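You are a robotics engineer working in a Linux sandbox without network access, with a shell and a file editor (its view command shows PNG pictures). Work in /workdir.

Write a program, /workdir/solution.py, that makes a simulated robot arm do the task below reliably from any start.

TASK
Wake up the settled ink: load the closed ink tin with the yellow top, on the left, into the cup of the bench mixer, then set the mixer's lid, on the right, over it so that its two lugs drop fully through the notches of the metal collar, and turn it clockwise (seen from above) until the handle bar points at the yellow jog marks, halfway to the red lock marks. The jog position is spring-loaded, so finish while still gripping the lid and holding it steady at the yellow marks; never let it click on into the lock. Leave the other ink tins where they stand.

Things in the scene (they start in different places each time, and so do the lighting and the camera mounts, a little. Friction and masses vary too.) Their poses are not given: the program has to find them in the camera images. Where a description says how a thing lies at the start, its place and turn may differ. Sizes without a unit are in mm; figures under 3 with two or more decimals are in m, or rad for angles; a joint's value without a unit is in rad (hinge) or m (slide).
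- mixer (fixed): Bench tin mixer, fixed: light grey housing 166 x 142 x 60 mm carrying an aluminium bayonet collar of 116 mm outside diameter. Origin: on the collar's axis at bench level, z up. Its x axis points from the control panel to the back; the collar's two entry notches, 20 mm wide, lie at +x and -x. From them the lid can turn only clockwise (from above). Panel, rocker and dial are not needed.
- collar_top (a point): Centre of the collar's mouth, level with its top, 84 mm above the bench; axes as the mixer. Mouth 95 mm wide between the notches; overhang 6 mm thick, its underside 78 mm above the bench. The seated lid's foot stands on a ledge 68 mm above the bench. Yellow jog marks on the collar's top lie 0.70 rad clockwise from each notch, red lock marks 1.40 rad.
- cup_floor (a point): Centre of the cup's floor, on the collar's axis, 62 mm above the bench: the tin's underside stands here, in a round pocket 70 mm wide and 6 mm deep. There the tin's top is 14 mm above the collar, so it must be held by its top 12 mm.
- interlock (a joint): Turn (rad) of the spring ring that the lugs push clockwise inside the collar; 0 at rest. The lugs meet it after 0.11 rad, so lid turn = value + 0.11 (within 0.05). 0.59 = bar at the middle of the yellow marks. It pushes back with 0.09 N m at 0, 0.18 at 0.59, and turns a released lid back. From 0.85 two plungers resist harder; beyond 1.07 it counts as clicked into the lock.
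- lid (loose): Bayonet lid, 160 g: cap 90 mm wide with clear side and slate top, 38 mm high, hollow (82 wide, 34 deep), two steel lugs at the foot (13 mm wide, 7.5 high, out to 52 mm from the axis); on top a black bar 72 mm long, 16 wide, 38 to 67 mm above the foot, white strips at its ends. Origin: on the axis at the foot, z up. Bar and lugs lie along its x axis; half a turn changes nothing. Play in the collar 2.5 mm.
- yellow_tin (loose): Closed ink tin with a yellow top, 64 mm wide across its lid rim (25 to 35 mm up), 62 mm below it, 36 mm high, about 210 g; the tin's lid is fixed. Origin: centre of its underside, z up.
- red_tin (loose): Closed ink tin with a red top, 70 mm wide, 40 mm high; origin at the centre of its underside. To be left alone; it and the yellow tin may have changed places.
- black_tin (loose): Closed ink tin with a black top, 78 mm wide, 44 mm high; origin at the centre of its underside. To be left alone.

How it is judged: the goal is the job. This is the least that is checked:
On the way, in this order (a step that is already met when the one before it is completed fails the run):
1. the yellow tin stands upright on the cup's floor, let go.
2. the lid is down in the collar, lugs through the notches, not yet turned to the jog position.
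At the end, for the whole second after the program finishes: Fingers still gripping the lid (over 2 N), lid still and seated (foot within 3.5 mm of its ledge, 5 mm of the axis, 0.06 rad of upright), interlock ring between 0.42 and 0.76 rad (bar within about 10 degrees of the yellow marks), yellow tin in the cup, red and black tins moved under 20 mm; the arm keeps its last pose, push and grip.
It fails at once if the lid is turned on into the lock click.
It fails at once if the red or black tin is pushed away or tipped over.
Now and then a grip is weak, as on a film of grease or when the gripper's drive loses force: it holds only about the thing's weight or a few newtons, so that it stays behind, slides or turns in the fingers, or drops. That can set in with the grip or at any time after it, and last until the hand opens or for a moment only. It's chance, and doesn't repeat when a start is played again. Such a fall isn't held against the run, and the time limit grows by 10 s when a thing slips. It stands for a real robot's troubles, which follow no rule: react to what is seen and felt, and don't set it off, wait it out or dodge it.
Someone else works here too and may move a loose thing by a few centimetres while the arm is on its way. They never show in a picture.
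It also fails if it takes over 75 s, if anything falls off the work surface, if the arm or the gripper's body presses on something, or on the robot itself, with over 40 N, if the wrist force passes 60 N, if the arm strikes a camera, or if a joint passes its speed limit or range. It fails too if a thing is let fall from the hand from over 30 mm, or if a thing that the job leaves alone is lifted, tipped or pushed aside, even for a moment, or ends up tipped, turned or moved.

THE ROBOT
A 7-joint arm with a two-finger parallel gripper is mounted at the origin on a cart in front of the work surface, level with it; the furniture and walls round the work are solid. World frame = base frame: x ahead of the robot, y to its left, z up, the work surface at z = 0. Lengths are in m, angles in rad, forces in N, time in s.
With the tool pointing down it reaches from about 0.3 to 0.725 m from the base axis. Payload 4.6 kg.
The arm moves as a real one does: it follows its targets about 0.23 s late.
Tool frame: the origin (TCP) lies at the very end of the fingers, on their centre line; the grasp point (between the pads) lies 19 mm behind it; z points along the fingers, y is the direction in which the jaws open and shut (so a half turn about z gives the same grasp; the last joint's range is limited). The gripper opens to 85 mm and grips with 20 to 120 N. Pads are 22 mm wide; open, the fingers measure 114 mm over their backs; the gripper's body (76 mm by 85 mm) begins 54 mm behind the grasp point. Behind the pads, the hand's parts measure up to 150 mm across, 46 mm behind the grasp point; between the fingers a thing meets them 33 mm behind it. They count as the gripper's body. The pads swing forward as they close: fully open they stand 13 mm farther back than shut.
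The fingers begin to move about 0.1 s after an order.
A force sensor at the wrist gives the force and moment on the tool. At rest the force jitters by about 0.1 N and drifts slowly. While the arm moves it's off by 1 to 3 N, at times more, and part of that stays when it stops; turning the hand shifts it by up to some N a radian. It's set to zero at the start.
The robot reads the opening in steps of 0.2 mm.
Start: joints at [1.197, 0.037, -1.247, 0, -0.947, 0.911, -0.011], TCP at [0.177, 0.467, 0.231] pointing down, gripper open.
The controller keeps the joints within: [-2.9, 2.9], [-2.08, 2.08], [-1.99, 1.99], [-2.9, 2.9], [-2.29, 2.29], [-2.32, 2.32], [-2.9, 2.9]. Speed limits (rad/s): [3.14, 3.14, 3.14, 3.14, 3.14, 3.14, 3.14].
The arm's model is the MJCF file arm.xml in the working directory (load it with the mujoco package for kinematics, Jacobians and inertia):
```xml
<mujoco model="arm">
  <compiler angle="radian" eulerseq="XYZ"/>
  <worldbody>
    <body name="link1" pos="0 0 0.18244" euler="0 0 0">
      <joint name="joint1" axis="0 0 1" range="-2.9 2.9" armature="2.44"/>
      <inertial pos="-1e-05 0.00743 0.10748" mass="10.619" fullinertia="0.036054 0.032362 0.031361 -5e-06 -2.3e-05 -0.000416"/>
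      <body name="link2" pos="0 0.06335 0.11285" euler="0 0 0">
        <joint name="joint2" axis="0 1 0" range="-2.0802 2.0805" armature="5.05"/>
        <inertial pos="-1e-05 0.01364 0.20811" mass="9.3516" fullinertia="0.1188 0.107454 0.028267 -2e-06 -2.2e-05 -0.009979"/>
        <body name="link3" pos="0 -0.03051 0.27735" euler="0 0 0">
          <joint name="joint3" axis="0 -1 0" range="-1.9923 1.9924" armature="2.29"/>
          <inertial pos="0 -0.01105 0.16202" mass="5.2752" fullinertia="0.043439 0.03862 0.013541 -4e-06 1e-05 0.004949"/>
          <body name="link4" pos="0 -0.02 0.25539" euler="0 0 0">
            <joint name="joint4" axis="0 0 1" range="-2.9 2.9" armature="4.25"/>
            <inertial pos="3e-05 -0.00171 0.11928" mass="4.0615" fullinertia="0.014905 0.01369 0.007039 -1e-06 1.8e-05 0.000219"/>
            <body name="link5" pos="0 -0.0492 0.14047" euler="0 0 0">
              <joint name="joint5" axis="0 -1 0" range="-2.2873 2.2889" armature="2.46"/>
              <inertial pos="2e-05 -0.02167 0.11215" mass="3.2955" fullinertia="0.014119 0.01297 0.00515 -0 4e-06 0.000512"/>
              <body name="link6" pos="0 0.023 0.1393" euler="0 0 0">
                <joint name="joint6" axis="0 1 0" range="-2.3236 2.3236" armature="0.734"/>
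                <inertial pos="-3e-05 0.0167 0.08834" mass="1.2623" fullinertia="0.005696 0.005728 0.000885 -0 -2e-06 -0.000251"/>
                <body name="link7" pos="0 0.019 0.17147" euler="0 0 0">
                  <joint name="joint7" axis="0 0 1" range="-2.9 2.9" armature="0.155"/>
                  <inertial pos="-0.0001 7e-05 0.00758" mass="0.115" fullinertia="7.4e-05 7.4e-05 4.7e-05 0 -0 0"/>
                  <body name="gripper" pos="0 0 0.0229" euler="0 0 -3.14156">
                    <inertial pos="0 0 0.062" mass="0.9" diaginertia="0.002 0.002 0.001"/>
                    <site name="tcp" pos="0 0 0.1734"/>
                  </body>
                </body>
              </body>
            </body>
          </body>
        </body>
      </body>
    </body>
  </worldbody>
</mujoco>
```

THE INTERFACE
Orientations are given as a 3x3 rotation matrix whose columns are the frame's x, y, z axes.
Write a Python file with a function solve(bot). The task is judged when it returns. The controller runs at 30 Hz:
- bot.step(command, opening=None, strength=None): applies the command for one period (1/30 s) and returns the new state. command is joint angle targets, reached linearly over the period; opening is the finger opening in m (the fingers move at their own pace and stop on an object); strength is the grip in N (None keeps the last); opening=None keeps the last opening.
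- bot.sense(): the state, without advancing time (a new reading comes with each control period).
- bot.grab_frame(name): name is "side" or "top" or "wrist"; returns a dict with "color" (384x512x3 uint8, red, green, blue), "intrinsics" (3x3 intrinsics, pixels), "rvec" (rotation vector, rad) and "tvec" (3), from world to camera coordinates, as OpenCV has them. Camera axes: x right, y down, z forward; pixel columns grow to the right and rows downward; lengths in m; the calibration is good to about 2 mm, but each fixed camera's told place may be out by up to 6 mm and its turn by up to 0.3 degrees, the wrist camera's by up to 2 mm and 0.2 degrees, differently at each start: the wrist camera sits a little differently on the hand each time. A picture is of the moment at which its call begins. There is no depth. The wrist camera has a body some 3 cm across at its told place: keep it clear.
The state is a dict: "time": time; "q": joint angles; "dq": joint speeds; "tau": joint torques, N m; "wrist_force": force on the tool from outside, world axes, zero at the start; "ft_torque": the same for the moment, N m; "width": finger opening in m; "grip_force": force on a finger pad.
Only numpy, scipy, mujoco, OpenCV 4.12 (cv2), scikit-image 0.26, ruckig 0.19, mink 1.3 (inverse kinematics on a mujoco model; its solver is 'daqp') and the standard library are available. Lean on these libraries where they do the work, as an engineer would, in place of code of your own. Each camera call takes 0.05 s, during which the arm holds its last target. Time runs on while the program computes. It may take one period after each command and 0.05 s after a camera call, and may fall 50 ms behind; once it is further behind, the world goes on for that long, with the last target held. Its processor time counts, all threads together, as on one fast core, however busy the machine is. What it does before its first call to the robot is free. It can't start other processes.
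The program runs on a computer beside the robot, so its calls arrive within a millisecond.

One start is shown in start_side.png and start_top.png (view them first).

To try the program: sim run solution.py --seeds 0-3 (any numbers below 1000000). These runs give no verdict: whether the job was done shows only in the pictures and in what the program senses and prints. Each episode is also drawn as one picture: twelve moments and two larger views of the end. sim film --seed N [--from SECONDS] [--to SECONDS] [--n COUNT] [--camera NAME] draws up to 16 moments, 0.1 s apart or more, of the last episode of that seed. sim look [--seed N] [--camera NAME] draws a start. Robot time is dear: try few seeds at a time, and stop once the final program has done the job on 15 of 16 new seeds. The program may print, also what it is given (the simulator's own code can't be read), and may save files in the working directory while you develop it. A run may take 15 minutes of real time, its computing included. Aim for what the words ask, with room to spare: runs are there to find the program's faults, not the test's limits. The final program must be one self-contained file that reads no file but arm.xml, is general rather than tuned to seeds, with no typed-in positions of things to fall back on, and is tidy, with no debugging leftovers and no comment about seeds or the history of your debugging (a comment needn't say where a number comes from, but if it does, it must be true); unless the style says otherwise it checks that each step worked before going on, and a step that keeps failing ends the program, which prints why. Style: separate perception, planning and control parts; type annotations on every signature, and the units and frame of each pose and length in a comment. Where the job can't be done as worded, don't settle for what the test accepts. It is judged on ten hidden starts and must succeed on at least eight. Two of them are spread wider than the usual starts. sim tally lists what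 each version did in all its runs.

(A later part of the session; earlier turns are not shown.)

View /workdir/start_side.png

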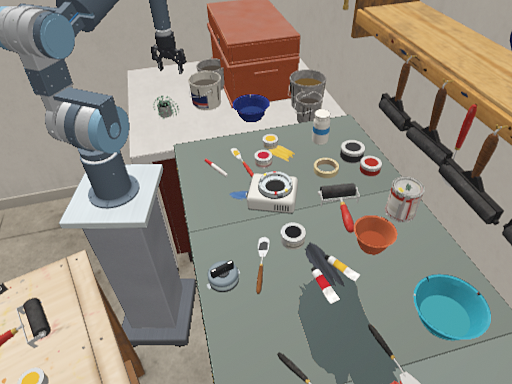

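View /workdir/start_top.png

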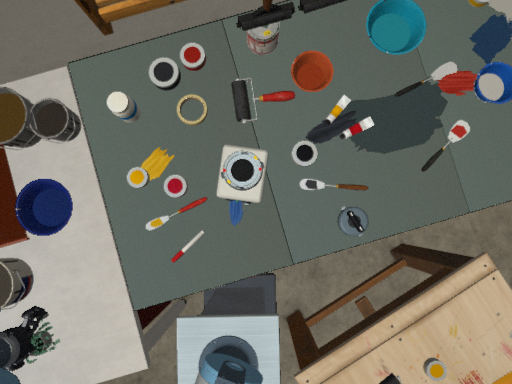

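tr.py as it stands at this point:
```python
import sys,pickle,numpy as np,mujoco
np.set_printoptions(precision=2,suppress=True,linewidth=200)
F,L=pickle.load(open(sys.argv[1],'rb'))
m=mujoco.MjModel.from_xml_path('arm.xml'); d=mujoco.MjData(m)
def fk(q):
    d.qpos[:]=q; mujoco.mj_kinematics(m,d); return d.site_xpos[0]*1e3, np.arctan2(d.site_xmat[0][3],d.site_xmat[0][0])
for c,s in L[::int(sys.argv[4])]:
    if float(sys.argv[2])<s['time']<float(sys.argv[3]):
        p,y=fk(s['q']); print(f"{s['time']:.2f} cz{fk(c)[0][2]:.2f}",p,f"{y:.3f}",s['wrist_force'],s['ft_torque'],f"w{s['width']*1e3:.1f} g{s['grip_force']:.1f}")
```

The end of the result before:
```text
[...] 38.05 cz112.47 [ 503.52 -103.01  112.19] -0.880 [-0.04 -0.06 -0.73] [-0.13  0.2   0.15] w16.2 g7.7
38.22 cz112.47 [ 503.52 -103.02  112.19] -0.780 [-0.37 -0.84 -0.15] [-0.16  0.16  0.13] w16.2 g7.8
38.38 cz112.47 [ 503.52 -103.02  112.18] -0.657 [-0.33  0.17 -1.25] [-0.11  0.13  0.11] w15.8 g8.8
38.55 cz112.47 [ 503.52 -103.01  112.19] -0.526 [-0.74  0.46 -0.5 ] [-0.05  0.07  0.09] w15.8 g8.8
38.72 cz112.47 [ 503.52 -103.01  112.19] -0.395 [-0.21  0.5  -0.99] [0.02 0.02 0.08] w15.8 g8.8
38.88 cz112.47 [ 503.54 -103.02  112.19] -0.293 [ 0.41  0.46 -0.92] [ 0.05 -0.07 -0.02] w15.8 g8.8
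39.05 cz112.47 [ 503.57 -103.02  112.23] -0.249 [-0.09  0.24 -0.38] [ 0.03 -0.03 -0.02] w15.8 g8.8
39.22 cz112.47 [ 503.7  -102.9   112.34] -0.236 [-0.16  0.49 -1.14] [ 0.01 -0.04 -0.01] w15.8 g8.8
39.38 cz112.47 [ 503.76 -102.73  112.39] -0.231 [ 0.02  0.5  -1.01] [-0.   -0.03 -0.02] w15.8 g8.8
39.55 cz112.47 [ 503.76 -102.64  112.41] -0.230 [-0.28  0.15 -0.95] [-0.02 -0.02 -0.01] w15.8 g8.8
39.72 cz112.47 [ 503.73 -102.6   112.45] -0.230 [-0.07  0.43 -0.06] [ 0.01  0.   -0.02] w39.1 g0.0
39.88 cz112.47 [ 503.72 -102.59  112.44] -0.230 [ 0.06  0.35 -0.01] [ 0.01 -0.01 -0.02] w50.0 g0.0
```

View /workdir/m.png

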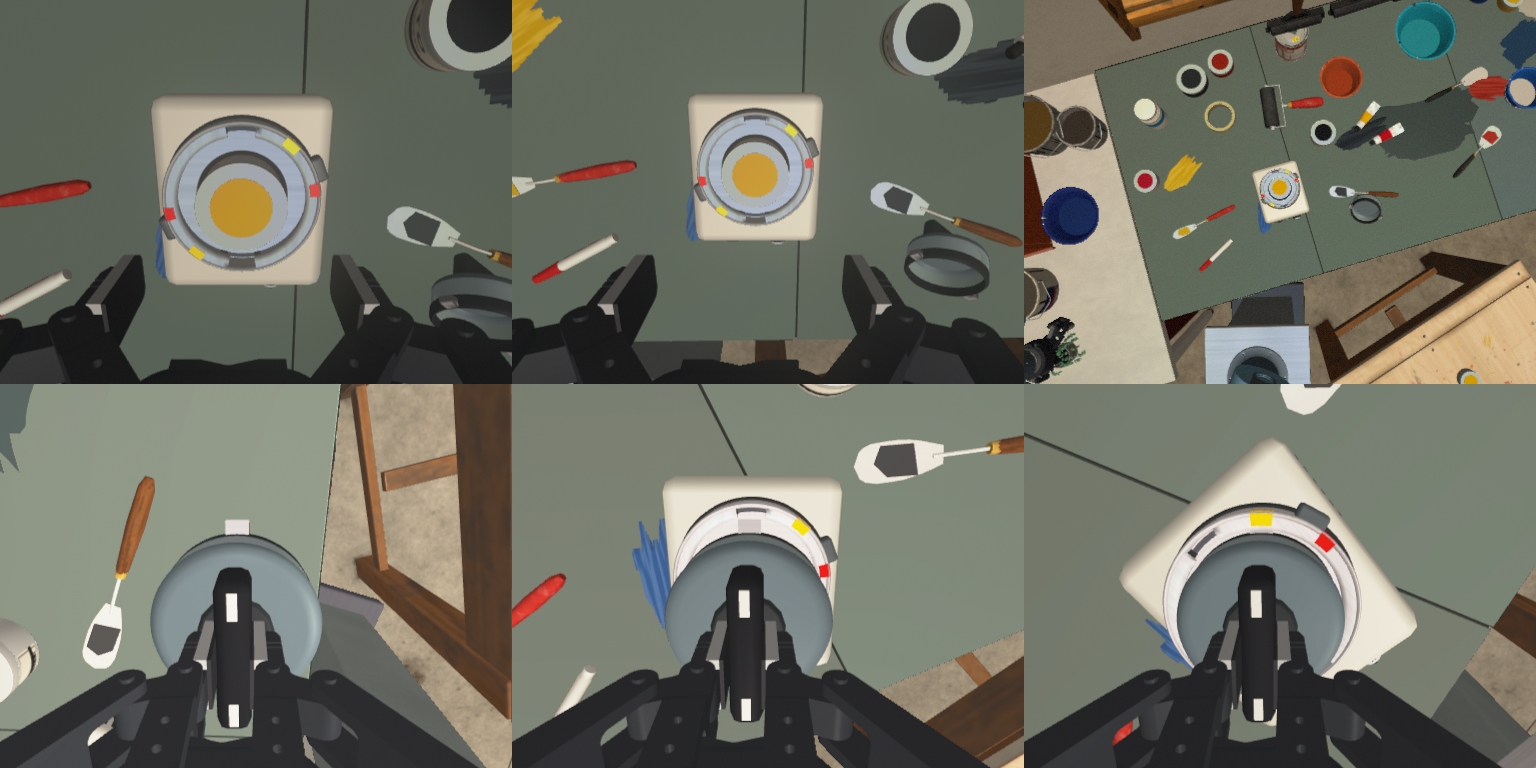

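```bash
cd /workdir; python -m pyflakes solution.py 2>&1 | head; awk 'length>100' solution.py; for n in $(grep -oE '^[A-Z_]+ =' solution.py | tr -d ' ='); do [ $(grep -cw $n solution.py) -lt 2 ] && echo unused $n; done; sed -n '/^# Control/,$p' solution.py
```

```text
        return np.c_[pixels, np.ones(len(pixels))] @ np.linalg.inv(self.intrinsics).T @ self.rotation
# Control
# ======================================================================================

FAST, CARRY, CAREFUL, SLOW = 0.40, 0.25, 0.03, 0.012  # m/s of the TCP
JOINT_SPEED = 2.7   # rad/s: the most that a joint is told to move at
BUMP_FORCE = 8.0    # N upward on the hand that stops a guarded move
TOUCH_FORCE = 3.0   # N upward on the hand that tells that a held thing stands on something
JAM_MOMENT = 1.0    # N m about the vertical that stops the turning of the lid


class Arm:
    """Cartesian motion, gripper and cameras of the robot."""

    def __init__(self, bot: Any) -> None:
        model = mujoco.MjModel.from_xml_path("arm.xml")
        self.bot = bot
        self.commanded = mink.Configuration(model)
        self.measured = mink.Configuration(model)
        self.tcp_task = mink.FrameTask("tcp", "site", position_cost=1.0, orientation_cost=0.5)
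        self.posture_task = mink.PostureTask(model, 1e-3 * np.array([0, 1, 1, 10, 1, 1, 0]))
        self.limits = [mink.ConfigurationLimit(model, min_distance_from_limits=0.03),
                       mink.VelocityLimit(model, {f"joint{n}": JOINT_SPEED for n in range(1, 8)})]
        self.camera_error = np.zeros(3)  # m, in the hand's z-up frame
        self.state = bot.sense()
        self.commanded.update(np.array(self.state["q"]))
        self.posture_task.set_target_from_configuration(self.commanded)
        self.target = self.pose()

    def pose(self) -> Pose:
        """The hand's measured pose."""
        self.measured.update(np.array(self.state["q"]))
        tcp = self.measured.get_transform_frame_to_world("tcp", "site")
        x_axis = tcp.rotation().as_matrix()[:, 0]
        return Pose(tcp.translation().copy(), heading(x_axis), float(-np.arcsin(x_axis[2])))

    def upward_force(self) -> float:
        """Force on the hand along world z (N), including the sensor's offset."""
        return float(self.state["wrist_force"][2])

    def view(self, camera: str = "wrist") -> View:
        """Take a picture."""
        error = self.pose().axes() @ self.camera_error if camera == "wrist" else np.zeros(3)
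        return View(self.bot.grab_frame(camera), error)

    def command(self, pose: Pose) -> None:
        """Send the hand towards `pose` for one period."""
        tool = mink.SO3.from_matrix(pose.axes() @ np.diag([1.0, -1.0, -1.0]))
        self.tcp_task.set_target(mink.SE3.from_rotation_and_translation(tool, pose.pos))
        for _ in range(3):
            change = mink.solve_ik(self.commanded, [self.tcp_task, self.posture_task], PERIOD / 3,
                                   "daqp", damping=1e-5, limits=self.limits)
            self.commanded.integrate_inplace(change, PERIOD / 3)
        self.target = pose
        self.state = self.bot.step(self.commanded.q)

    def hold(self, duration: float) -> None:
        """Keep the last target for `duration` (s)."""
        for _ in range(round(duration / PERIOD)):
            self.state = self.bot.step(self.commanded.q)

    def move(self, goal: Pose, speed: float = FAST, turn_speed: float = 1.8, bow: float = 0.0,
             settle: bool = True, stop_if: Optional[Callable[[], bool]] = None) -> bool:
        """Move the hand to `goal` at `speed` (m/s) and `turn_speed` (rad/s), on a path bowed
        by `bow` (m). If `stop_if` comes true on the way, stop there and return False."""
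        start = self.target
        length = max(float(np.linalg.norm(goal.pos - start.pos)) + 2 * abs(bow), 1e-4)
        angle = max(abs(goal.yaw - start.yaw), 2 * abs(goal.pitch - start.pitch), 1e-3)
        limits, timing = InputParameter(1), Trajectory(1)
        limits.current_position, limits.target_position = [0.0], [1.0]
        limits.max_velocity = [min(speed / length, turn_speed / angle)]
        limits.max_acceleration = [min(1.0 / length, 5.0 / angle)]
        limits.max_jerk = [min(8.0 / length, 40.0 / angle)]
        Ruckig(1).calculate(limits, timing)
        for time in np.arange(PERIOD, timing.duration + (0.8 if settle else PERIOD), PERIOD):
            share = timing.at_time(min(time, timing.duration))[0][0]
            self.command(Pose(curve(start.pos, goal.pos, bow, np.array([share]))[0],
                              start.yaw + share * (goal.yaw - start.yaw),
                              start.pitch + share * (goal.pitch - start.pitch)))
            if stop_if is not None and stop_if():
                if speed <= CAREFUL:  # slow enough to take back the lead that the target has
                    self.command(self.target._replace(pos=self.pose().pos))
                self.hold(0.4)
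                return False
            if time > timing.duration + 0.2 and np.abs(self.state["dq"]).max() < 0.008:
                break
        return True

    def rise(self, z: float = TRAVEL_HEIGHT) -> None:
        """Raise the hand straight up to at least world height `z` (m)."""
        if self.target.pos[2] < z:
            self.move(self.target.at_height(z), settle=False)

    def lower(self, goal: Pose, speed: float, force: float = BUMP_FORCE) -> bool:
        """Move down to `goal` at `speed` (m/s); stop and return False on meeting `force` (N)."""
        free = self.upward_force()
        return self.move(goal, speed, stop_if=lambda: self.upward_force() - free > force)

    def set_down(self, goal: Pose) -> None:
        """Lower the held thing until it meets something, as it should with the hand at `goal`."""
        if self.lower(goal.raised(0.0015), SLOW):
            self.lower(goal.raised(-0.002), 0.003, TOUCH_FORCE)

    def set_fingers(self, opening: float, strength: Optional[float] = None) -> None:
        """Order a finger opening (m) and grip (N) without waiting for it."""
        self.state = self.bot.step(self.commanded.q, opening, strength)

    def move_fingers(self, opening: float, strength: Optional[float] = None) -> None:
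        """Order a finger opening (m) and grip (N) and wait until the fingers stop."""
        self.set_fingers(opening, strength)
        self.hold(0.2)
        for _ in range(15):
            width = self.state["width"]
            self.hold(0.13)
            if abs(self.state["width"] - width) < 0.0003:
                break

    def has(self, thing: Thing) -> bool:
        """Whether the thing still keeps the fingers apart."""
        return self.state["width"] > thing.width - 0.006

    def grips(self, thing: Thing) -> bool:
        """Whether the fingers lie flat on the thing and press with most of the force ordered."""
        return (self.has(thing) and self.state["width"] < thing.width + 0.003
                and self.state["grip_force"] > 0.5 * thing.strength)


# ======================================================================================
# The job
# ======================================================================================

ATTEMPTS = 4  # per step


class Job:
    """The steps of the task, each checked and tried again if it did not work."""

    def __init__(self, bot: Any) -> None:
        self.arm = Arm(bot)
        self.park = self.arm.target  # hand pose that leaves the overhead camera a clear view
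        self.collar: Optional[Pose] = None
        self.last_seen: dict[str, Optional[Pose]] = {}
        self.other_tins: list[Obstacle] = []

    def run(self) -> None:
        """Do the steps in order; give up on one that keeps failing."""
        for name, step in (("find the mixer", self.find_mixer), ("load the tin", self.load_tin),
                           ("fit and turn the lid", self.fit_lid)):
            for _ in range(ATTEMPTS):
                try:
                    step()
                    break
                except StepFailed as reason:
                    self.say(f"{name}: {reason}")
            else:
                self.say(f"stopping: could not {name} in {ATTEMPTS} attempts")
                return
        self.say("the tin is loaded and the lid is held at the jog marks")

    def say(self, text: str) -> None:
        """Print a message with the robot's time."""
        print(f"[{self.arm.state['time']:.1f} s] {text}")

    # ---- looking ----

    def survey(self) -> View:
        """Note where the loose things are in an overhead picture, with the arm out of it."""
        if plan_distance(self.arm.target.pos, self.park.pos) > 0.01:
            self.arm.rise()
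            self.arm.move(self.park, bow=carry_bow(self.arm.target.pos, self.park.pos, []))
        view = self.arm.view("top")
        self.last_seen = {thing.name: thing.spot(view) for thing in (TIN, LID)}
        self.note_other_tins(view)
        return view

    def note_other_tins(self, view: View) -> None:
        """Add the red and black tins in the picture to the places to keep away from."""
        self.other_tins += [Obstacle(tin.pos, OTHER_TIN_RADIUS)
                            for colour in ("red", "black") for tin in spot_tins(view, colour)]

    def find_mixer(self) -> None:
        """Measure the collar from two sides, which also calibrates the wrist camera."""
        rough = spot_mixer(self.survey())
        if rough is None:
            raise StepFailed("the mixer is not in the overhead picture")
        sightings = []
        for turn in (1.5, -0.5, 0.5, -1.5):
            self.arm.move(Pose(rough.pos, heading(rough.pos) + turn).at_height(0.14))
            collar = measure_collar(self.arm.view())
            if collar is not None:
                sightings.append((self.arm.pose(), collar))
            if len(sightings) == 2:
                self.collar, self.arm.camera_error = calibrate(sightings)
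                return
        raise StepFailed("the collar's marks cannot be made out")

    def look_at(self, thing: Thing) -> Pose:
        """Measure the thing's pose from where the hand is."""
        pose = thing.measure(self.arm.view()) or thing.measure(self.arm.view())
        if pose is None:
            raise StepFailed(f"the {thing.name} is not in sight")
        self.last_seen[thing.name] = pose
        return pose

    def seek(self, thing: Thing) -> Pose:
        """Find the thing with the empty hand: first where it was last, then from overhead."""
        for resurvey in (False, True):
            if resurvey:
                self.survey()
            rough = self.last_seen[thing.name]
            if rough is None:
                continue
            self.arm.rise()
            self.arm.set_fingers(TIN.opening)
            above = self.grasp_attitude(thing, rough._replace(pitch=0.0))
            for z in (TRAVEL_HEIGHT, TRAVEL_HEIGHT + 0.09):
                self.arm.move(above.at_height(z), bow=carry_bow(self.arm.target.pos, above.pos, []))
                view = self.arm.view()
                pose = thing.measure(view)
                if pose is not None:
                    self.note_other_tins(view)
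                    return pose
        self.last_seen[thing.name] = None
        raise StepFailed(f"the {thing.name} is nowhere to be seen top side up")

    def look_at_loose_lid(self) -> Pose:
        """Measure the lid; off the bench and the ledge it may lean, which takes two views."""
        lid = self.look_at(LID)
        if on_bench(LID, lid) or lid_in_collar(lid, self.collar):
            return lid
        first, hand = self.arm.view(), self.arm.target
        self.arm.move(hand._replace(pos=hand.pos - 0.06 * hand.axes()[:, 0]).raised(0.01))
        lid = triangulate_lid(first, self.arm.view())
        if lid is None:
            raise StepFailed("cannot tell how the lid lies")
        self.arm.move(hand)
        return lid

    # ---- handling ----

    def grasp_attitude(self, thing: Thing, pose: Pose) -> Pose:
        """The thing's pose with the yaw and pitch at which the hand should take it."""
        if abs(pose.pitch) < LEAN_LIMIT or on_bench(thing, pose):
            pose = pose._replace(pitch=0.0)
            if on_bench(thing, pose):
                pose = pose.at_height(thing.height)
            if thing is TIN:
                obstacles = [*self.other_tins, *housing_walls(self.collar)]
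                return pose._replace(yaw=free_yaw(pose.pos, obstacles, self.arm.target.yaw))
        if abs(pose.pitch) > MAX_PITCH:
            raise StepFailed(f"the {thing.name} leans too far to be picked up")
        outward = heading(pose.pos)
        return facing(pose, outward + float(np.clip(self.arm.target.yaw - outward, -0.3, 0.3)))

    def grasp(self, thing: Thing) -> Pose:
        """Close in on the thing, following it if it has been moved, and grip it.
        Returns its pose before the grip."""
        arm = self.arm
        aim = self.grasp_attitude(thing, self.seek(thing))
        arm.set_fingers(thing.opening)
        gap = 0.015 if on_bench(thing, aim) else 0.035  # m from the thing's top up to the TCP
        for _ in range(ATTEMPTS):
            arm.move(aim.raised(gap))
            seen = self.look_at_loose_lid() if thing is LID else self.look_at(TIN)
            previous, aim = aim, self.grasp_attitude(thing, seen)
            if plan_distance(aim.pos, previous.pos) < 0.003 and abs(aim.yaw - previous.yaw) < 0.2:
                break
        else:
            raise StepFailed(f"the {thing.name} does not stay in one place")
        if not arm.lower(aim.raised(-thing.depth), CAREFUL):
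            raise StepFailed(f"the fingers met something on the way to the {thing.name}")
        if plan_distance(self.look_at(thing).pos, aim.pos) > 0.006 and on_bench(thing, aim):
            raise StepFailed(f"the {thing.name} has been moved")
        arm.move_fingers(0.0, thing.strength)
        if not arm.grips(thing):
            arm.move_fingers(thing.opening)
            raise StepFailed(f"no firm grip on the {thing.name}")
        return aim

    def held_pose(self, thing: Thing, sag: float = SLIP_LIMIT) -> Optional[Pose]:
        """The thing's pose if it hangs straight in the fingers and has slid down by less than
        `sag` (m), else None."""
        seen, hand = thing.measure(self.arm.view()), self.arm.pose()
        if seen is None or not self.arm.has(thing):
            return None
        taken = hand.raised(thing.depth).pos  # m, world
        if plan_distance(seen.pos, taken) > SLIP_LIMIT or abs(seen.pos[2] - taken[2]) > sag:
            return None
        return facing(seen, hand.yaw) if thing is LID else seen._replace(yaw=hand.yaw)

    def let_go(self, thing: Thing) -> None:
        """Open the fingers and remember where the thing was left."""
        self.last_seen[thing.name] = self.arm.pose()
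        self.arm.move_fingers(thing.opening)

    def carry(self, thing: Thing, goal: Pose) -> None:
        """Move the hand with the thing to `goal`, going round the other tins."""
        arm = self.arm
        far = plan_distance(arm.target.pos, goal.pos) > 0.05
        bow = carry_bow(arm.target.pos, goal.pos, self.other_tins) if far else 0.0
        if not arm.move(goal, CARRY, bow=bow, stop_if=lambda: not arm.has(thing)):
            self.let_go(thing)
            raise StepFailed(f"the {thing.name} slipped out of the fingers")

    def stand(self, thing: Thing, hand: Pose) -> None:
        """Lower the thing onto the support that it should meet with the hand at `hand`.
        The fast part ends with the fingertips too high to strike it, should it drop."""
        self.carry(thing, hand.at_height(hand.pos[2] + thing.depth + 0.002))
        self.arm.set_down(hand)

    def put_back(self, thing: Thing, hand: Pose) -> None:
        """Stand the thing where it was gripped with the hand at `hand`, and let go."""
        if plan_distance(hand.pos, self.arm.target.pos) > 0.001:
            self.carry(thing, hand.at_height(self.arm.target.pos[2]))
        self.stand(thing, hand)
        self.let_go(thing)

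    def lift(self, thing: Thing, z: float) -> None:
        """Lift the gripped thing until the TCP is at world height `z` (m); check that it came."""
        arm = self.arm
        start = arm.target
        up = Pose(start.pos, start.yaw).at_height(max(z, start.pos[2] + 0.02))
        if (not arm.move(up, CARRY, stop_if=lambda: not arm.grips(thing))
                or self.held_pose(thing) is None):
            self.put_back(thing, start)
            raise StepFailed(f"the grip on the {thing.name} gave way as it was lifted")

    # ---- the tin ----

    def load_tin(self) -> None:
        """Stand the yellow tin on the cup's floor and let go."""
        arm = self.arm
        over = COLLAR_TOP + TIN.height + CARRY_GAP  # m, world z of the TCP
        self.grasp(TIN)
        self.lift(TIN, over)
        goal = Pose(self.collar.pos, arm.target.yaw).at_height(CUP_FLOOR + TIN.height)
        self.carry(TIN, goal.at_height(arm.target.pos[2]))
        held = self.held_pose(TIN, TIN.depth) or arm.pose().raised(TIN.depth)
        self.stand(TIN, hand_pose_for(goal, held, arm.pose()))
        self.let_go(TIN)
        arm.move(goal.raised(0.035))
        if not tin_in_cup(self.look_at(TIN), self.collar):
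            raise StepFailed("the tin does not stand flat in the cup")

    # ---- the lid ----

    def fit_lid(self) -> None:
        """Take the lid from wherever it is to the jog position, and keep hold of it."""
        if lid_in_collar(self.grasp(LID), self.collar):
            self.arm.set_down(self.arm.target)  # takes off the push that the closing pads left
        else:
            self.insert_lid()
        self.turn_lid()

    def insert_lid(self) -> None:
        """Bring the gripped lid over the tin and lower its lugs through the notches."""
        arm = self.arm
        over = CUP_FLOOR + TIN.height + LID.height + CARRY_GAP  # m, world z of the TCP
        source = arm.target
        self.lift(LID, over)
        goal = facing(self.collar, heading(self.collar.pos)).at_height(LEDGE + LID.height)
        self.carry(LID, goal.at_height(arm.target.pos[2]))
        held = self.held_pose(LID, LID.depth)
        if held is None:
            self.put_back(LID, source)
            raise StepFailed("the lid shifted in the fingers as it was carried")
        seat = hand_pose_for(goal, held, arm.pose())
        self.stand(LID, seat)
        if arm.pose().pos[2] > seat.pos[2] + 0.002:
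            self.let_go(LID)
            raise StepFailed("the lid stopped above its ledge")
        if not on_bench(LID, source.raised(LID.depth)):
            self.let_go(LID)
            raise StepFailed("the lid was picked up leaning, so it must settle and be taken anew")

    def turn_lid(self) -> None:
        """Turn the seated lid to the yellow marks and check that it stays there."""
        arm = self.arm
        start = arm.target.raised(0.0002)  # so that the foot does not drag on the ledge
        jog = nearest_half_turn(self.collar.yaw, start.yaw) - JOG_TURN  # rad, yaw of the bar

        def in_trouble() -> bool:
            return not arm.grips(LID) or abs(arm.state["ft_torque"][2]) > JAM_MOMENT

        for _ in range(ATTEMPTS):
            lid = self.held_pose(LID, LID.depth / 3)
            arm.hold(PERIOD)
            if lid is None or not lid_in_collar(lid, self.collar) or in_trouble():
                break
            if abs(lid.yaw - jog) < 0.025:
                return
            goal = hand_pose_for(Pose(self.collar.pos, jog), lid, arm.pose())
            if abs(goal.yaw - jog) > 0.1:  # the bar has twisted in the fingers
                break
            if not arm.move(goal.at_height(start.pos[2]), turn_speed=0.6, stop_if=in_trouble):
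                break
        arm.move(start, turn_speed=0.8)
        self.let_go(LID)
        raise StepFailed("the lid did not stay seated and firmly gripped for the turn")


def solve(bot: Any) -> None:
    """Entry point: do the job with the given robot."""
    cv2.setNumThreads(1)
    Job(bot).run()
```

```bash
cd /workdir; cat > ed5.py <<'E'
s=open('solution.py').read()
def rep(a,b):
    global s
    assert s.count(a)==1,(s.count(a),a); s=s.replace(a,b)
rep("""        return np.c_[pixels, np.ones(len(pixels))] @ np.linalg.inv(self.intrinsics).T @ self.rotation
""","""        in_camera = np.c_[pixels, np.ones(len(pixels))] @ np.linalg.inv(self.intrinsics).T
        return in_camera @ self.rotation
""")
rep("""        arm.set_fingers(thing.opening)
        gap""","""        if plan_distance(aim.pos, arm.target.pos) > 0.04:  # too far aside to come down slantwise
            arm.move(aim.at_height(arm.target.pos[2]))
            aim = self.grasp_attitude(thing, self.look_at(thing))
        arm.set_fingers(thing.opening)
        gap""")
open('solution.py','w').write(s)
E
grep -q slantwise solution.py || python ed5.py; sim run solution.py --seeds 300-315 > f.txt; grep -v "drawn\|printed" f.txt; cat > ends.py <<'E'
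import re,cv2,numpy as np
P=re.findall(r'seed (\d+) drawn, picture: (\S+)',open('f.txt').read()); A=[];B=[]
for s,p in P:
    i=cv2.imread(p); a=i[760:1110,110:480].copy(); b=cv2.resize(i[720:1000,680:1060],(400,295))
    for k in(a,b): cv2.putText(k,s,(5,22),0,.7,(255,255,0),2)
    A.append(a);B.append(b)
for n,I in(('m.png',A),('m2.png',B)): cv2.imwrite(n,np.vstack([np.hstack(I[k:k+4]) for k in range(0,len(I),4)]))
E
python ends.py
```

View /workdir/m.png

View /workdir/m2.png

```text
seed 300: ran (37.63 s, 0.26 s of it while the program computed)
  peaks (forces smoothed over 0.04 s; joint_speed as a share of its limit): {'wrist_N': 20.09, 'joint_speed': 0.63}; upsets: ['yellow_tin was moved 15 mm at 6.9 s']
    [36.3 s] the tin is loaded and the lid is held at the jog marks
seed 301: ran (45.11 s, 0.24 s of it while the program computed)
  peaks (forces smoothed over 0.04 s; joint_speed as a share of its limit): {'wrist_N': 22.49, 'joint_speed': 0.59}; upsets: ['yellow_tin was moved 23 mm at 6.6 s']
    [35.2 s] fit and turn the lid: the lid did not stay seated and firmly gripped for the turn
    [43.8 s] the tin is loaded and the lid is held at the jog marks
seed 302: ran (38.13 s, 0.28 s of it while the program computed)
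  peaks (forces smoothed over 0.04 s; joint_speed as a share of its limit): {'wrist_N': 21.58, 'joint_speed': 0.57}; upsets: ['yellow_tin was moved 35 mm at 1.9 s']
    [36.8 s] the tin is loaded and the lid is held at the jog marks
seed 303: ran (36.54 s, 0.28 s of it while the program computed)
  peaks (forces smoothed over 0.04 s; joint_speed as a share of its limit): {'wrist_N': 21.88, 'joint_speed': 0.57}
    [35.2 s] the tin is loaded and the lid is held at the jog marks
seed 304: ran (35.74 s, 0.21 s of it while the program computed)
  peaks (forces smoothed over 0.04 s; joint_speed as a share of its limit): {'wrist_N': 20.55, 'joint_speed': 0.57}
    [34.4 s] the tin is loaded and the lid is held at the jog marks
seed 305: ran (38.11 s, 0.24 s of it while the program computed)
  peaks (forces smoothed over 0.04 s; joint_speed as a share of its limit): {'wrist_N': 20.62, 'joint_speed': 0.65}; upsets: ['yellow_tin was moved 32 mm at 6.7 s']
    [36.8 s] the tin is loaded and the lid is held at the jog marks
seed 306: ran (36.68 s, 0.25 s of it while the program computed)
  peaks (forces smoothed over 0.04 s; joint_speed as a share of its limit): {'wrist_N': 23.83, 'joint_speed': 0.57}; upsets: ['yellow_tin was moved 31 mm at 1.7 s']
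    [35.4 s] the tin is loaded and the lid is held at the jog marks
seed 307: ran (37.36 s, 0.23 s of it while the program computed)
  peaks (forces smoothed over 0.04 s; joint_speed as a share of its limit): {'wrist_N': 19.83, 'joint_speed': 0.57}
    [36.1 s] the tin is loaded and the lid is held at the jog marks
seed 308: ran (37.88 s, 0.17 s of it while the program computed)
  peaks (forces smoothed over 0.04 s; joint_speed as a share of its limit): {'wrist_N': 20.9, 'joint_speed': 0.57}; upsets: ['yellow_tin was moved 21 mm at 1.9 s']
    [36.6 s] the tin is loaded and the lid is held at the jog marks
seed 309: ran (38.14 s, 0.24 s of it while the program computed)
  peaks (forces smoothed over 0.04 s; joint_speed as a share of its limit): {'wrist_N': 20.95, 'joint_speed': 0.57}
    [36.8 s] the tin is loaded and the lid is held at the jog marks
seed 310: ran (37.5 s, 0.27 s of it while the program computed)
  peaks (forces smoothed over 0.04 s; joint_speed as a share of its limit): {'wrist_N': 22.51, 'joint_speed': 0.57}
    [36.2 s] the tin is loaded and the lid is held at the jog marks
seed 311: ran (37.26 s, 0.26 s of it while the program computed)
  peaks (forces smoothed over 0.04 s; joint_speed as a share of its limit): {'wrist_N': 21.52, 'joint_speed': 0.63}
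    [36.0 s] the tin is loaded and the lid is held at the jog marks
seed 312: ran (37.31 s, 0.21 s of it while the program computed)
  peaks (forces smoothed over 0.04 s; joint_speed as a share of its limit): {'wrist_N': 22.18, 'joint_speed': 0.59}; upsets: ['yellow_tin was moved 31 mm at 6.6 s']
    [36.0 s] the tin is loaded and the lid is held at the jog marks
seed 313: ran (38.67 s, 0.23 s of it while the program computed)
  peaks (forces smoothed over 0.04 s; joint_speed as a share of its limit): {'wrist_N': 22.48, 'joint_speed': 0.57}; upsets: ['yellow_tin was moved 16 mm at 1.4 s']
    [37.4 s] the tin is loaded and the lid is held at the jog marks
seed 314: ran (38.15 s, 0.22 s of it while the program computed)
  peaks (forces smoothed over 0.04 s; joint_speed as a share of its limit): {'wrist_N': 20.2, 'joint_speed': 0.57}; upsets: ['yellow_tin was moved 18 mm at 6.7 s']
    [36.9 s] the tin is loaded and the lid is held at the jog marks
seed 315: ran (37.4 s, 0.2 s of it while the program computed)
  peaks (forces smoothed over 0.04 s; joint_speed as a share of its limit): {'wrist_N': 21.28, 'joint_speed': 0.64}
    [36.1 s] the tin is loaded and the lid is held at the jog marks
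16 run
```

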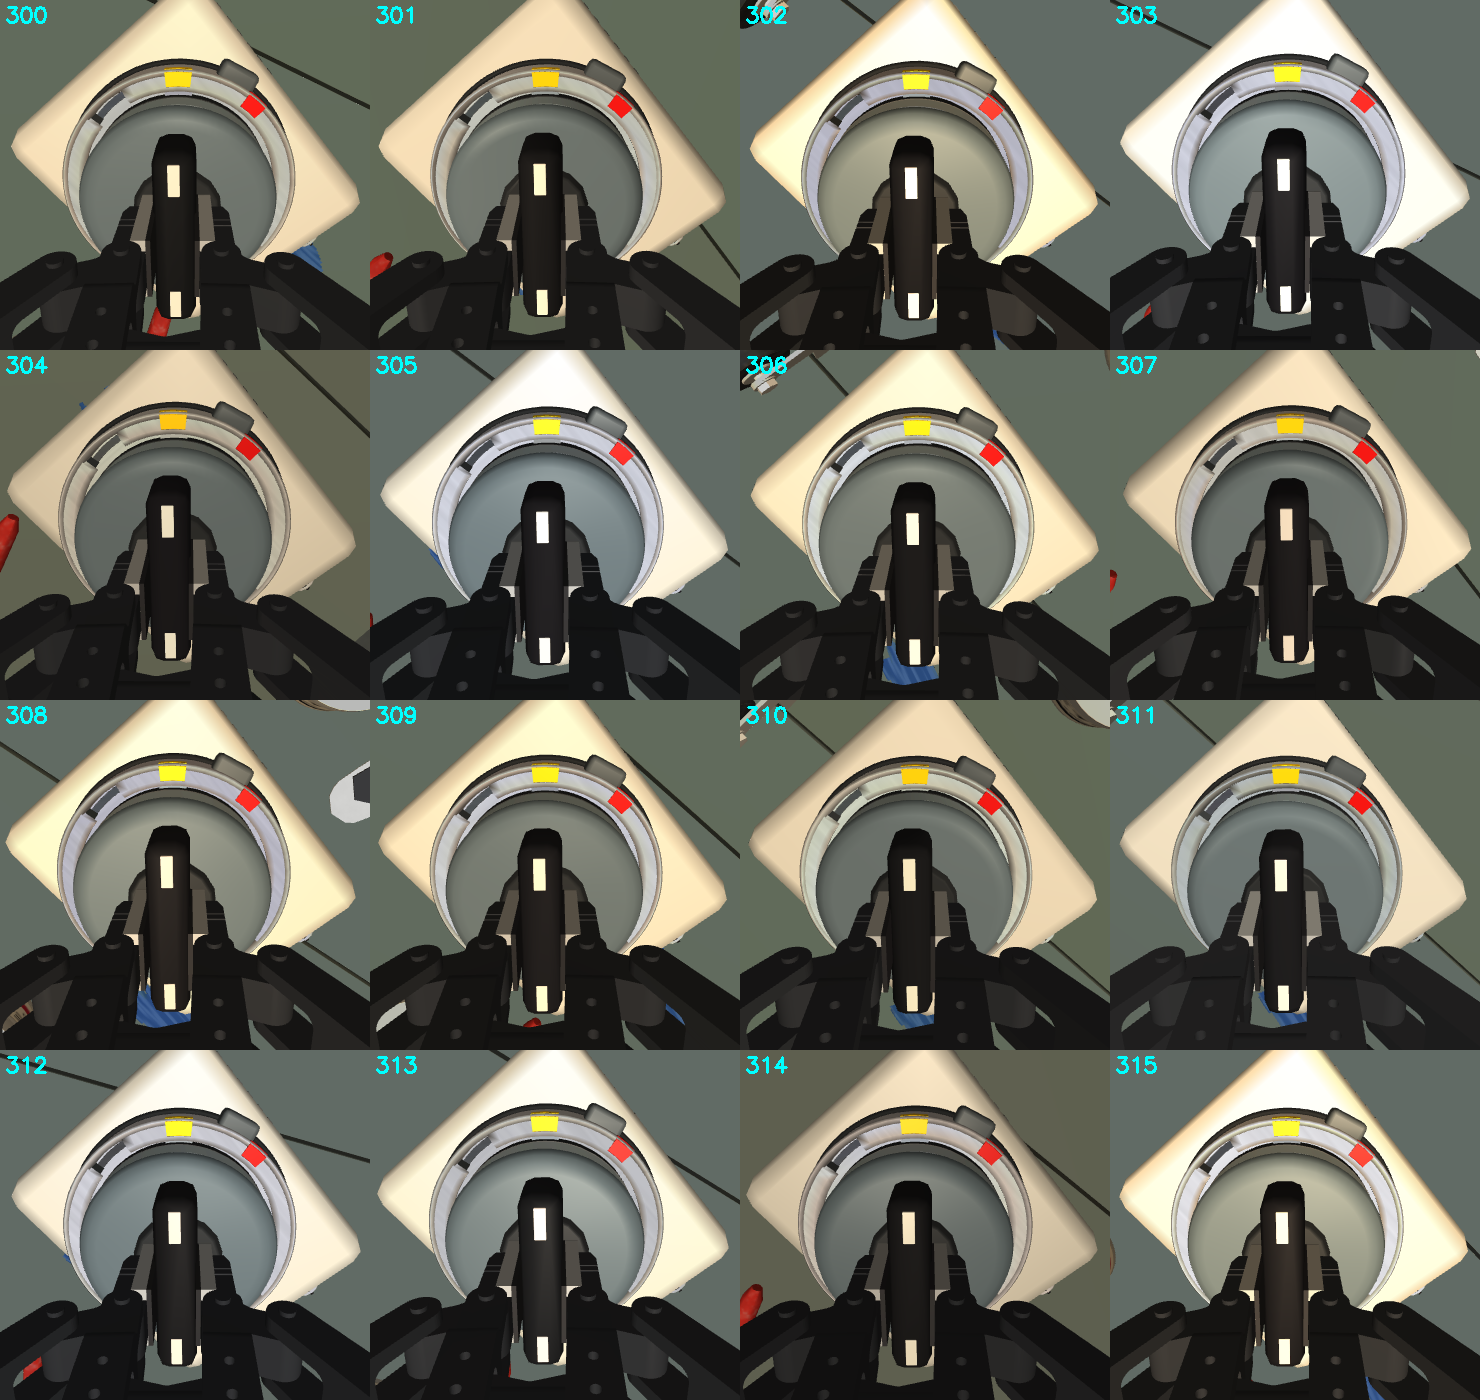

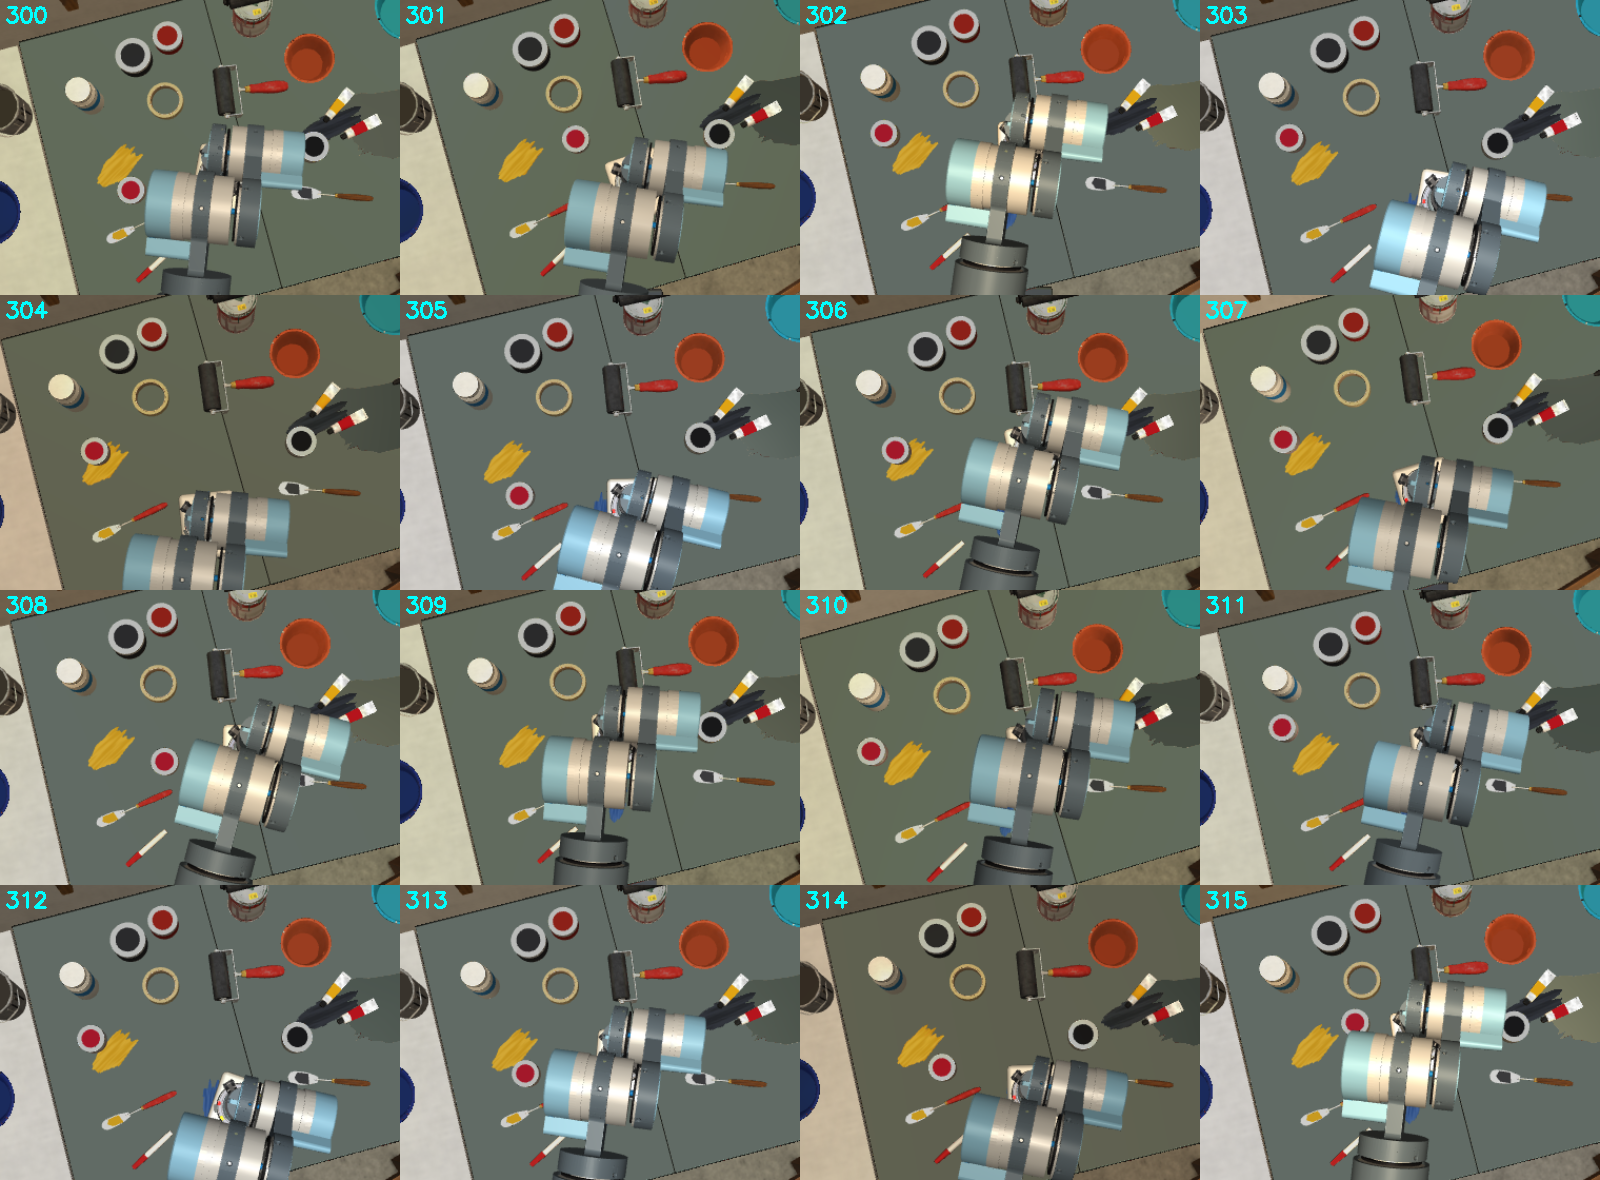

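```bash
cd /workdir; sim tally; mkdir -p dev; for f in *.py *.sh *.txt m.png m2.png d; do [ $f = solution.py ] || mv $f dev/; done; rm -rf __pycache__; ls; grep -ciE "seed|pickle|debug" solution.py
```

```text
version 1, probe0.py: 1 runs, on seeds 1; peak wrist force 0 N, highest fall 0 mm, largest shift of a thing to be left alone 0 mm
version 2, probe1.py: 1 runs, on seeds 1; peak wrist force 1 N, highest fall 0 mm, largest shift of a thing to be left alone 0 mm
version 3, dbg.py: 10 runs, on seeds 1-10; peak wrist force 24 N, highest fall 1 mm, largest shift of a thing to be left alone 0 mm
version 4, dbg.py: 2 runs, on seeds 5-6; peak wrist force 20 N, highest fall 76 mm, largest shift of a thing to be left alone 0 mm
version 5, inj.py: 1 runs, on seeds 11; peak wrist force 25 N, highest fall 10 mm, largest shift of a thing to be left alone 0 mm
version 6, inj.py: 1 runs, on seeds 12; peak wrist force 21 N, highest fall 5 mm, largest shift of a thing to be left alone 0 mm
version 7, inj.py: 1 runs, on seeds 13; peak wrist force 24 N, highest fall 10 mm, largest shift of a thing to be left alone 0 mm
version 8, inj.py: 1 runs, on seeds 14; peak wrist force 45 N, highest fall 10 mm, largest shift of a thing to be left alone 0 mm
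version 9, dbg.py: 8 runs, on seeds 200-207; peak wrist force 24 N, highest fall 0 mm, largest shift of a thing to be left alone 0 mm
version 10, inj.py: 1 runs, on seeds 14; peak wrist force 19 N, highest fall 43 mm, largest shift of a thing to be left alone 0 mm
version 11, solution.py as it stands: 16 runs, on seeds 300-315; peak wrist force 24 N, highest fall 0 mm, largest shift of a thing to be left alone 0 mm
arm.xml
dev
pics
solution.py
start_side.png
start_top.png
0
```

```bash
cd /workdir; python dev/tr.py dev/d/r2168174_825.pkl 25.3 28 3
```

```text
25.31 cz44.00 [ 425.73 -380.19   44.13] 0.706 [ 1.17 -0.37 -0.12] [-0.02 -0.08 -0.  ] w36.8 g0.0
25.41 cz44.00 [ 425.73 -380.18   44.07] 0.706 [1.42 0.   0.11] [-0.03 -0.08 -0.  ] w21.8 g0.0
25.51 cz44.00 [ 425.86 -380.31   44.26] 0.706 [-0.66  1.67 14.52] [ 0.39  0.37 -0.01] w14.5 g78.7
25.61 cz44.00 [ 425.86 -380.3    44.27] 0.706 [-0.77  1.9  14.11] [ 0.39  0.37 -0.01] w14.5 g78.7
25.71 cz45.33 [ 425.86 -380.31   44.27] 0.706 [-0.7   1.76 14.19] [ 0.4   0.36 -0.01] w14.5 g78.7
25.81 cz54.10 [ 425.87 -380.32   44.3 ] 0.706 [0.44 0.3  2.16] [ 0.15  0.08 -0.  ] w14.5 g77.9
25.91 cz72.69 [ 425.56 -380.03   46.99] 0.706 [ 0.85  0.01 -2.68] [-0.   -0.09 -0.01] w14.5 g78.0
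26.01 cz97.13 [ 425.42 -379.9    57.37] 0.706 [ 1.4  -0.45 -2.54] [-0.01 -0.09 -0.01] w14.5 g78.0
26.11 cz121.94 [ 425.86 -380.3    74.64] 0.706 [ 0.81 -0.03 -1.5 ] [-0.01 -0.08 -0.01] w14.5 g78.0
26.21 cz142.47 [ 426.31 -380.71   95.84] 0.706 [ 0.29  0.12 -0.99] [ 0.   -0.09 -0.01] w14.5 g78.0
26.31 cz153.52 [ 426.58 -380.96  117.22] 0.706 [ 1.   -0.01 -1.03] [-0.02 -0.04  0.  ] w14.5 g78.0
26.41 cz155.98 [ 426.6  -380.99  134.66] 0.706 [ 1.52 -0.25 -1.13] [-0.01 -0.07 -0.01] w14.5 g78.0
26.51 cz156.00 [ 426.34 -380.75  145.49] 0.707 [ 0.99  0.13 -0.75] [ 0.   -0.06 -0.01] w15.7 g17.7
26.61 cz156.00 [ 426.01 -380.44  150.91] 0.706 [ 1.14  0.38 -0.58] [ 0.02 -0.07 -0.02] w15.7 g11.1
26.71 cz156.00 [ 425.82 -380.28  153.52] 0.707 [ 0.8  -0.15  0.09] [ 0.   -0.07 -0.01] w8.1 g0.0
26.81 cz156.00 [ 425.73 -380.19  154.76] 0.707 [0.54 0.06 0.06] [ 0.01 -0.05 -0.02] w0.0 g0.0
26.91 cz156.00 [ 425.68 -380.15  155.35] 0.707 [0.98 0.22 0.01] [ 0.02 -0.05 -0.02] w0.0 g0.0
27.01 cz155.95 [ 425.68 -380.14  155.65] 0.707 [ 1.11  0.24 -0.04] [ 0.01 -0.07 -0.01] w0.0 g0.0
27.11 cz155.95 [ 425.68 -380.15  155.79] 0.707 [ 1.25  0.03 -0.03] [ 0.   -0.06 -0.01] w0.0 g0.0
27.21 cz155.95 [ 425.69 -380.16  155.86] 0.706 [1.13 0.39 0.08] [-0.01 -0.07 -0.02] w0.0 g0.0
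27.31 cz155.95 [ 425.7  -380.16  155.9 ] 0.707 [1.24 0.11 0.04] [-0.01 -0.06 -0.01] w0.0 g0.0
27.41 cz155.95 [ 425.7  -380.17  155.92] 0.706 [ 1.3  -0.02  0.13] [-0.01 -0.06 -0.01] w0.0 g0.0
27.51 cz155.95 [ 425.7  -380.16  155.93] 0.707 [0.99 0.06 0.01] [ 0.   -0.06 -0.01] w8.4 g0.0
27.61 cz155.95 [ 425.71 -380.17  155.94] 0.707 [ 1.17  0.15 -0.27] [ 0.   -0.06 -0.02] w23.3 g0.0
27.71 cz155.95 [ 425.71 -380.17  155.94] 0.707 [ 0.94  0.07 -0.16] [ 0.01 -0.07 -0.01] w38.3 g0.0
27.81 cz155.95 [ 425.71 -380.17  155.95] 0.707 [ 0.97 -0.03 -0.19] [ 0.01 -0.07 -0.01] w49.8 g0.0
27.91 cz155.95 [ 425.72 -380.17  155.95] 0.707 [ 0.85 -0.24 -0.04] [-0.   -0.06 -0.01] w50.0 g0.0
```

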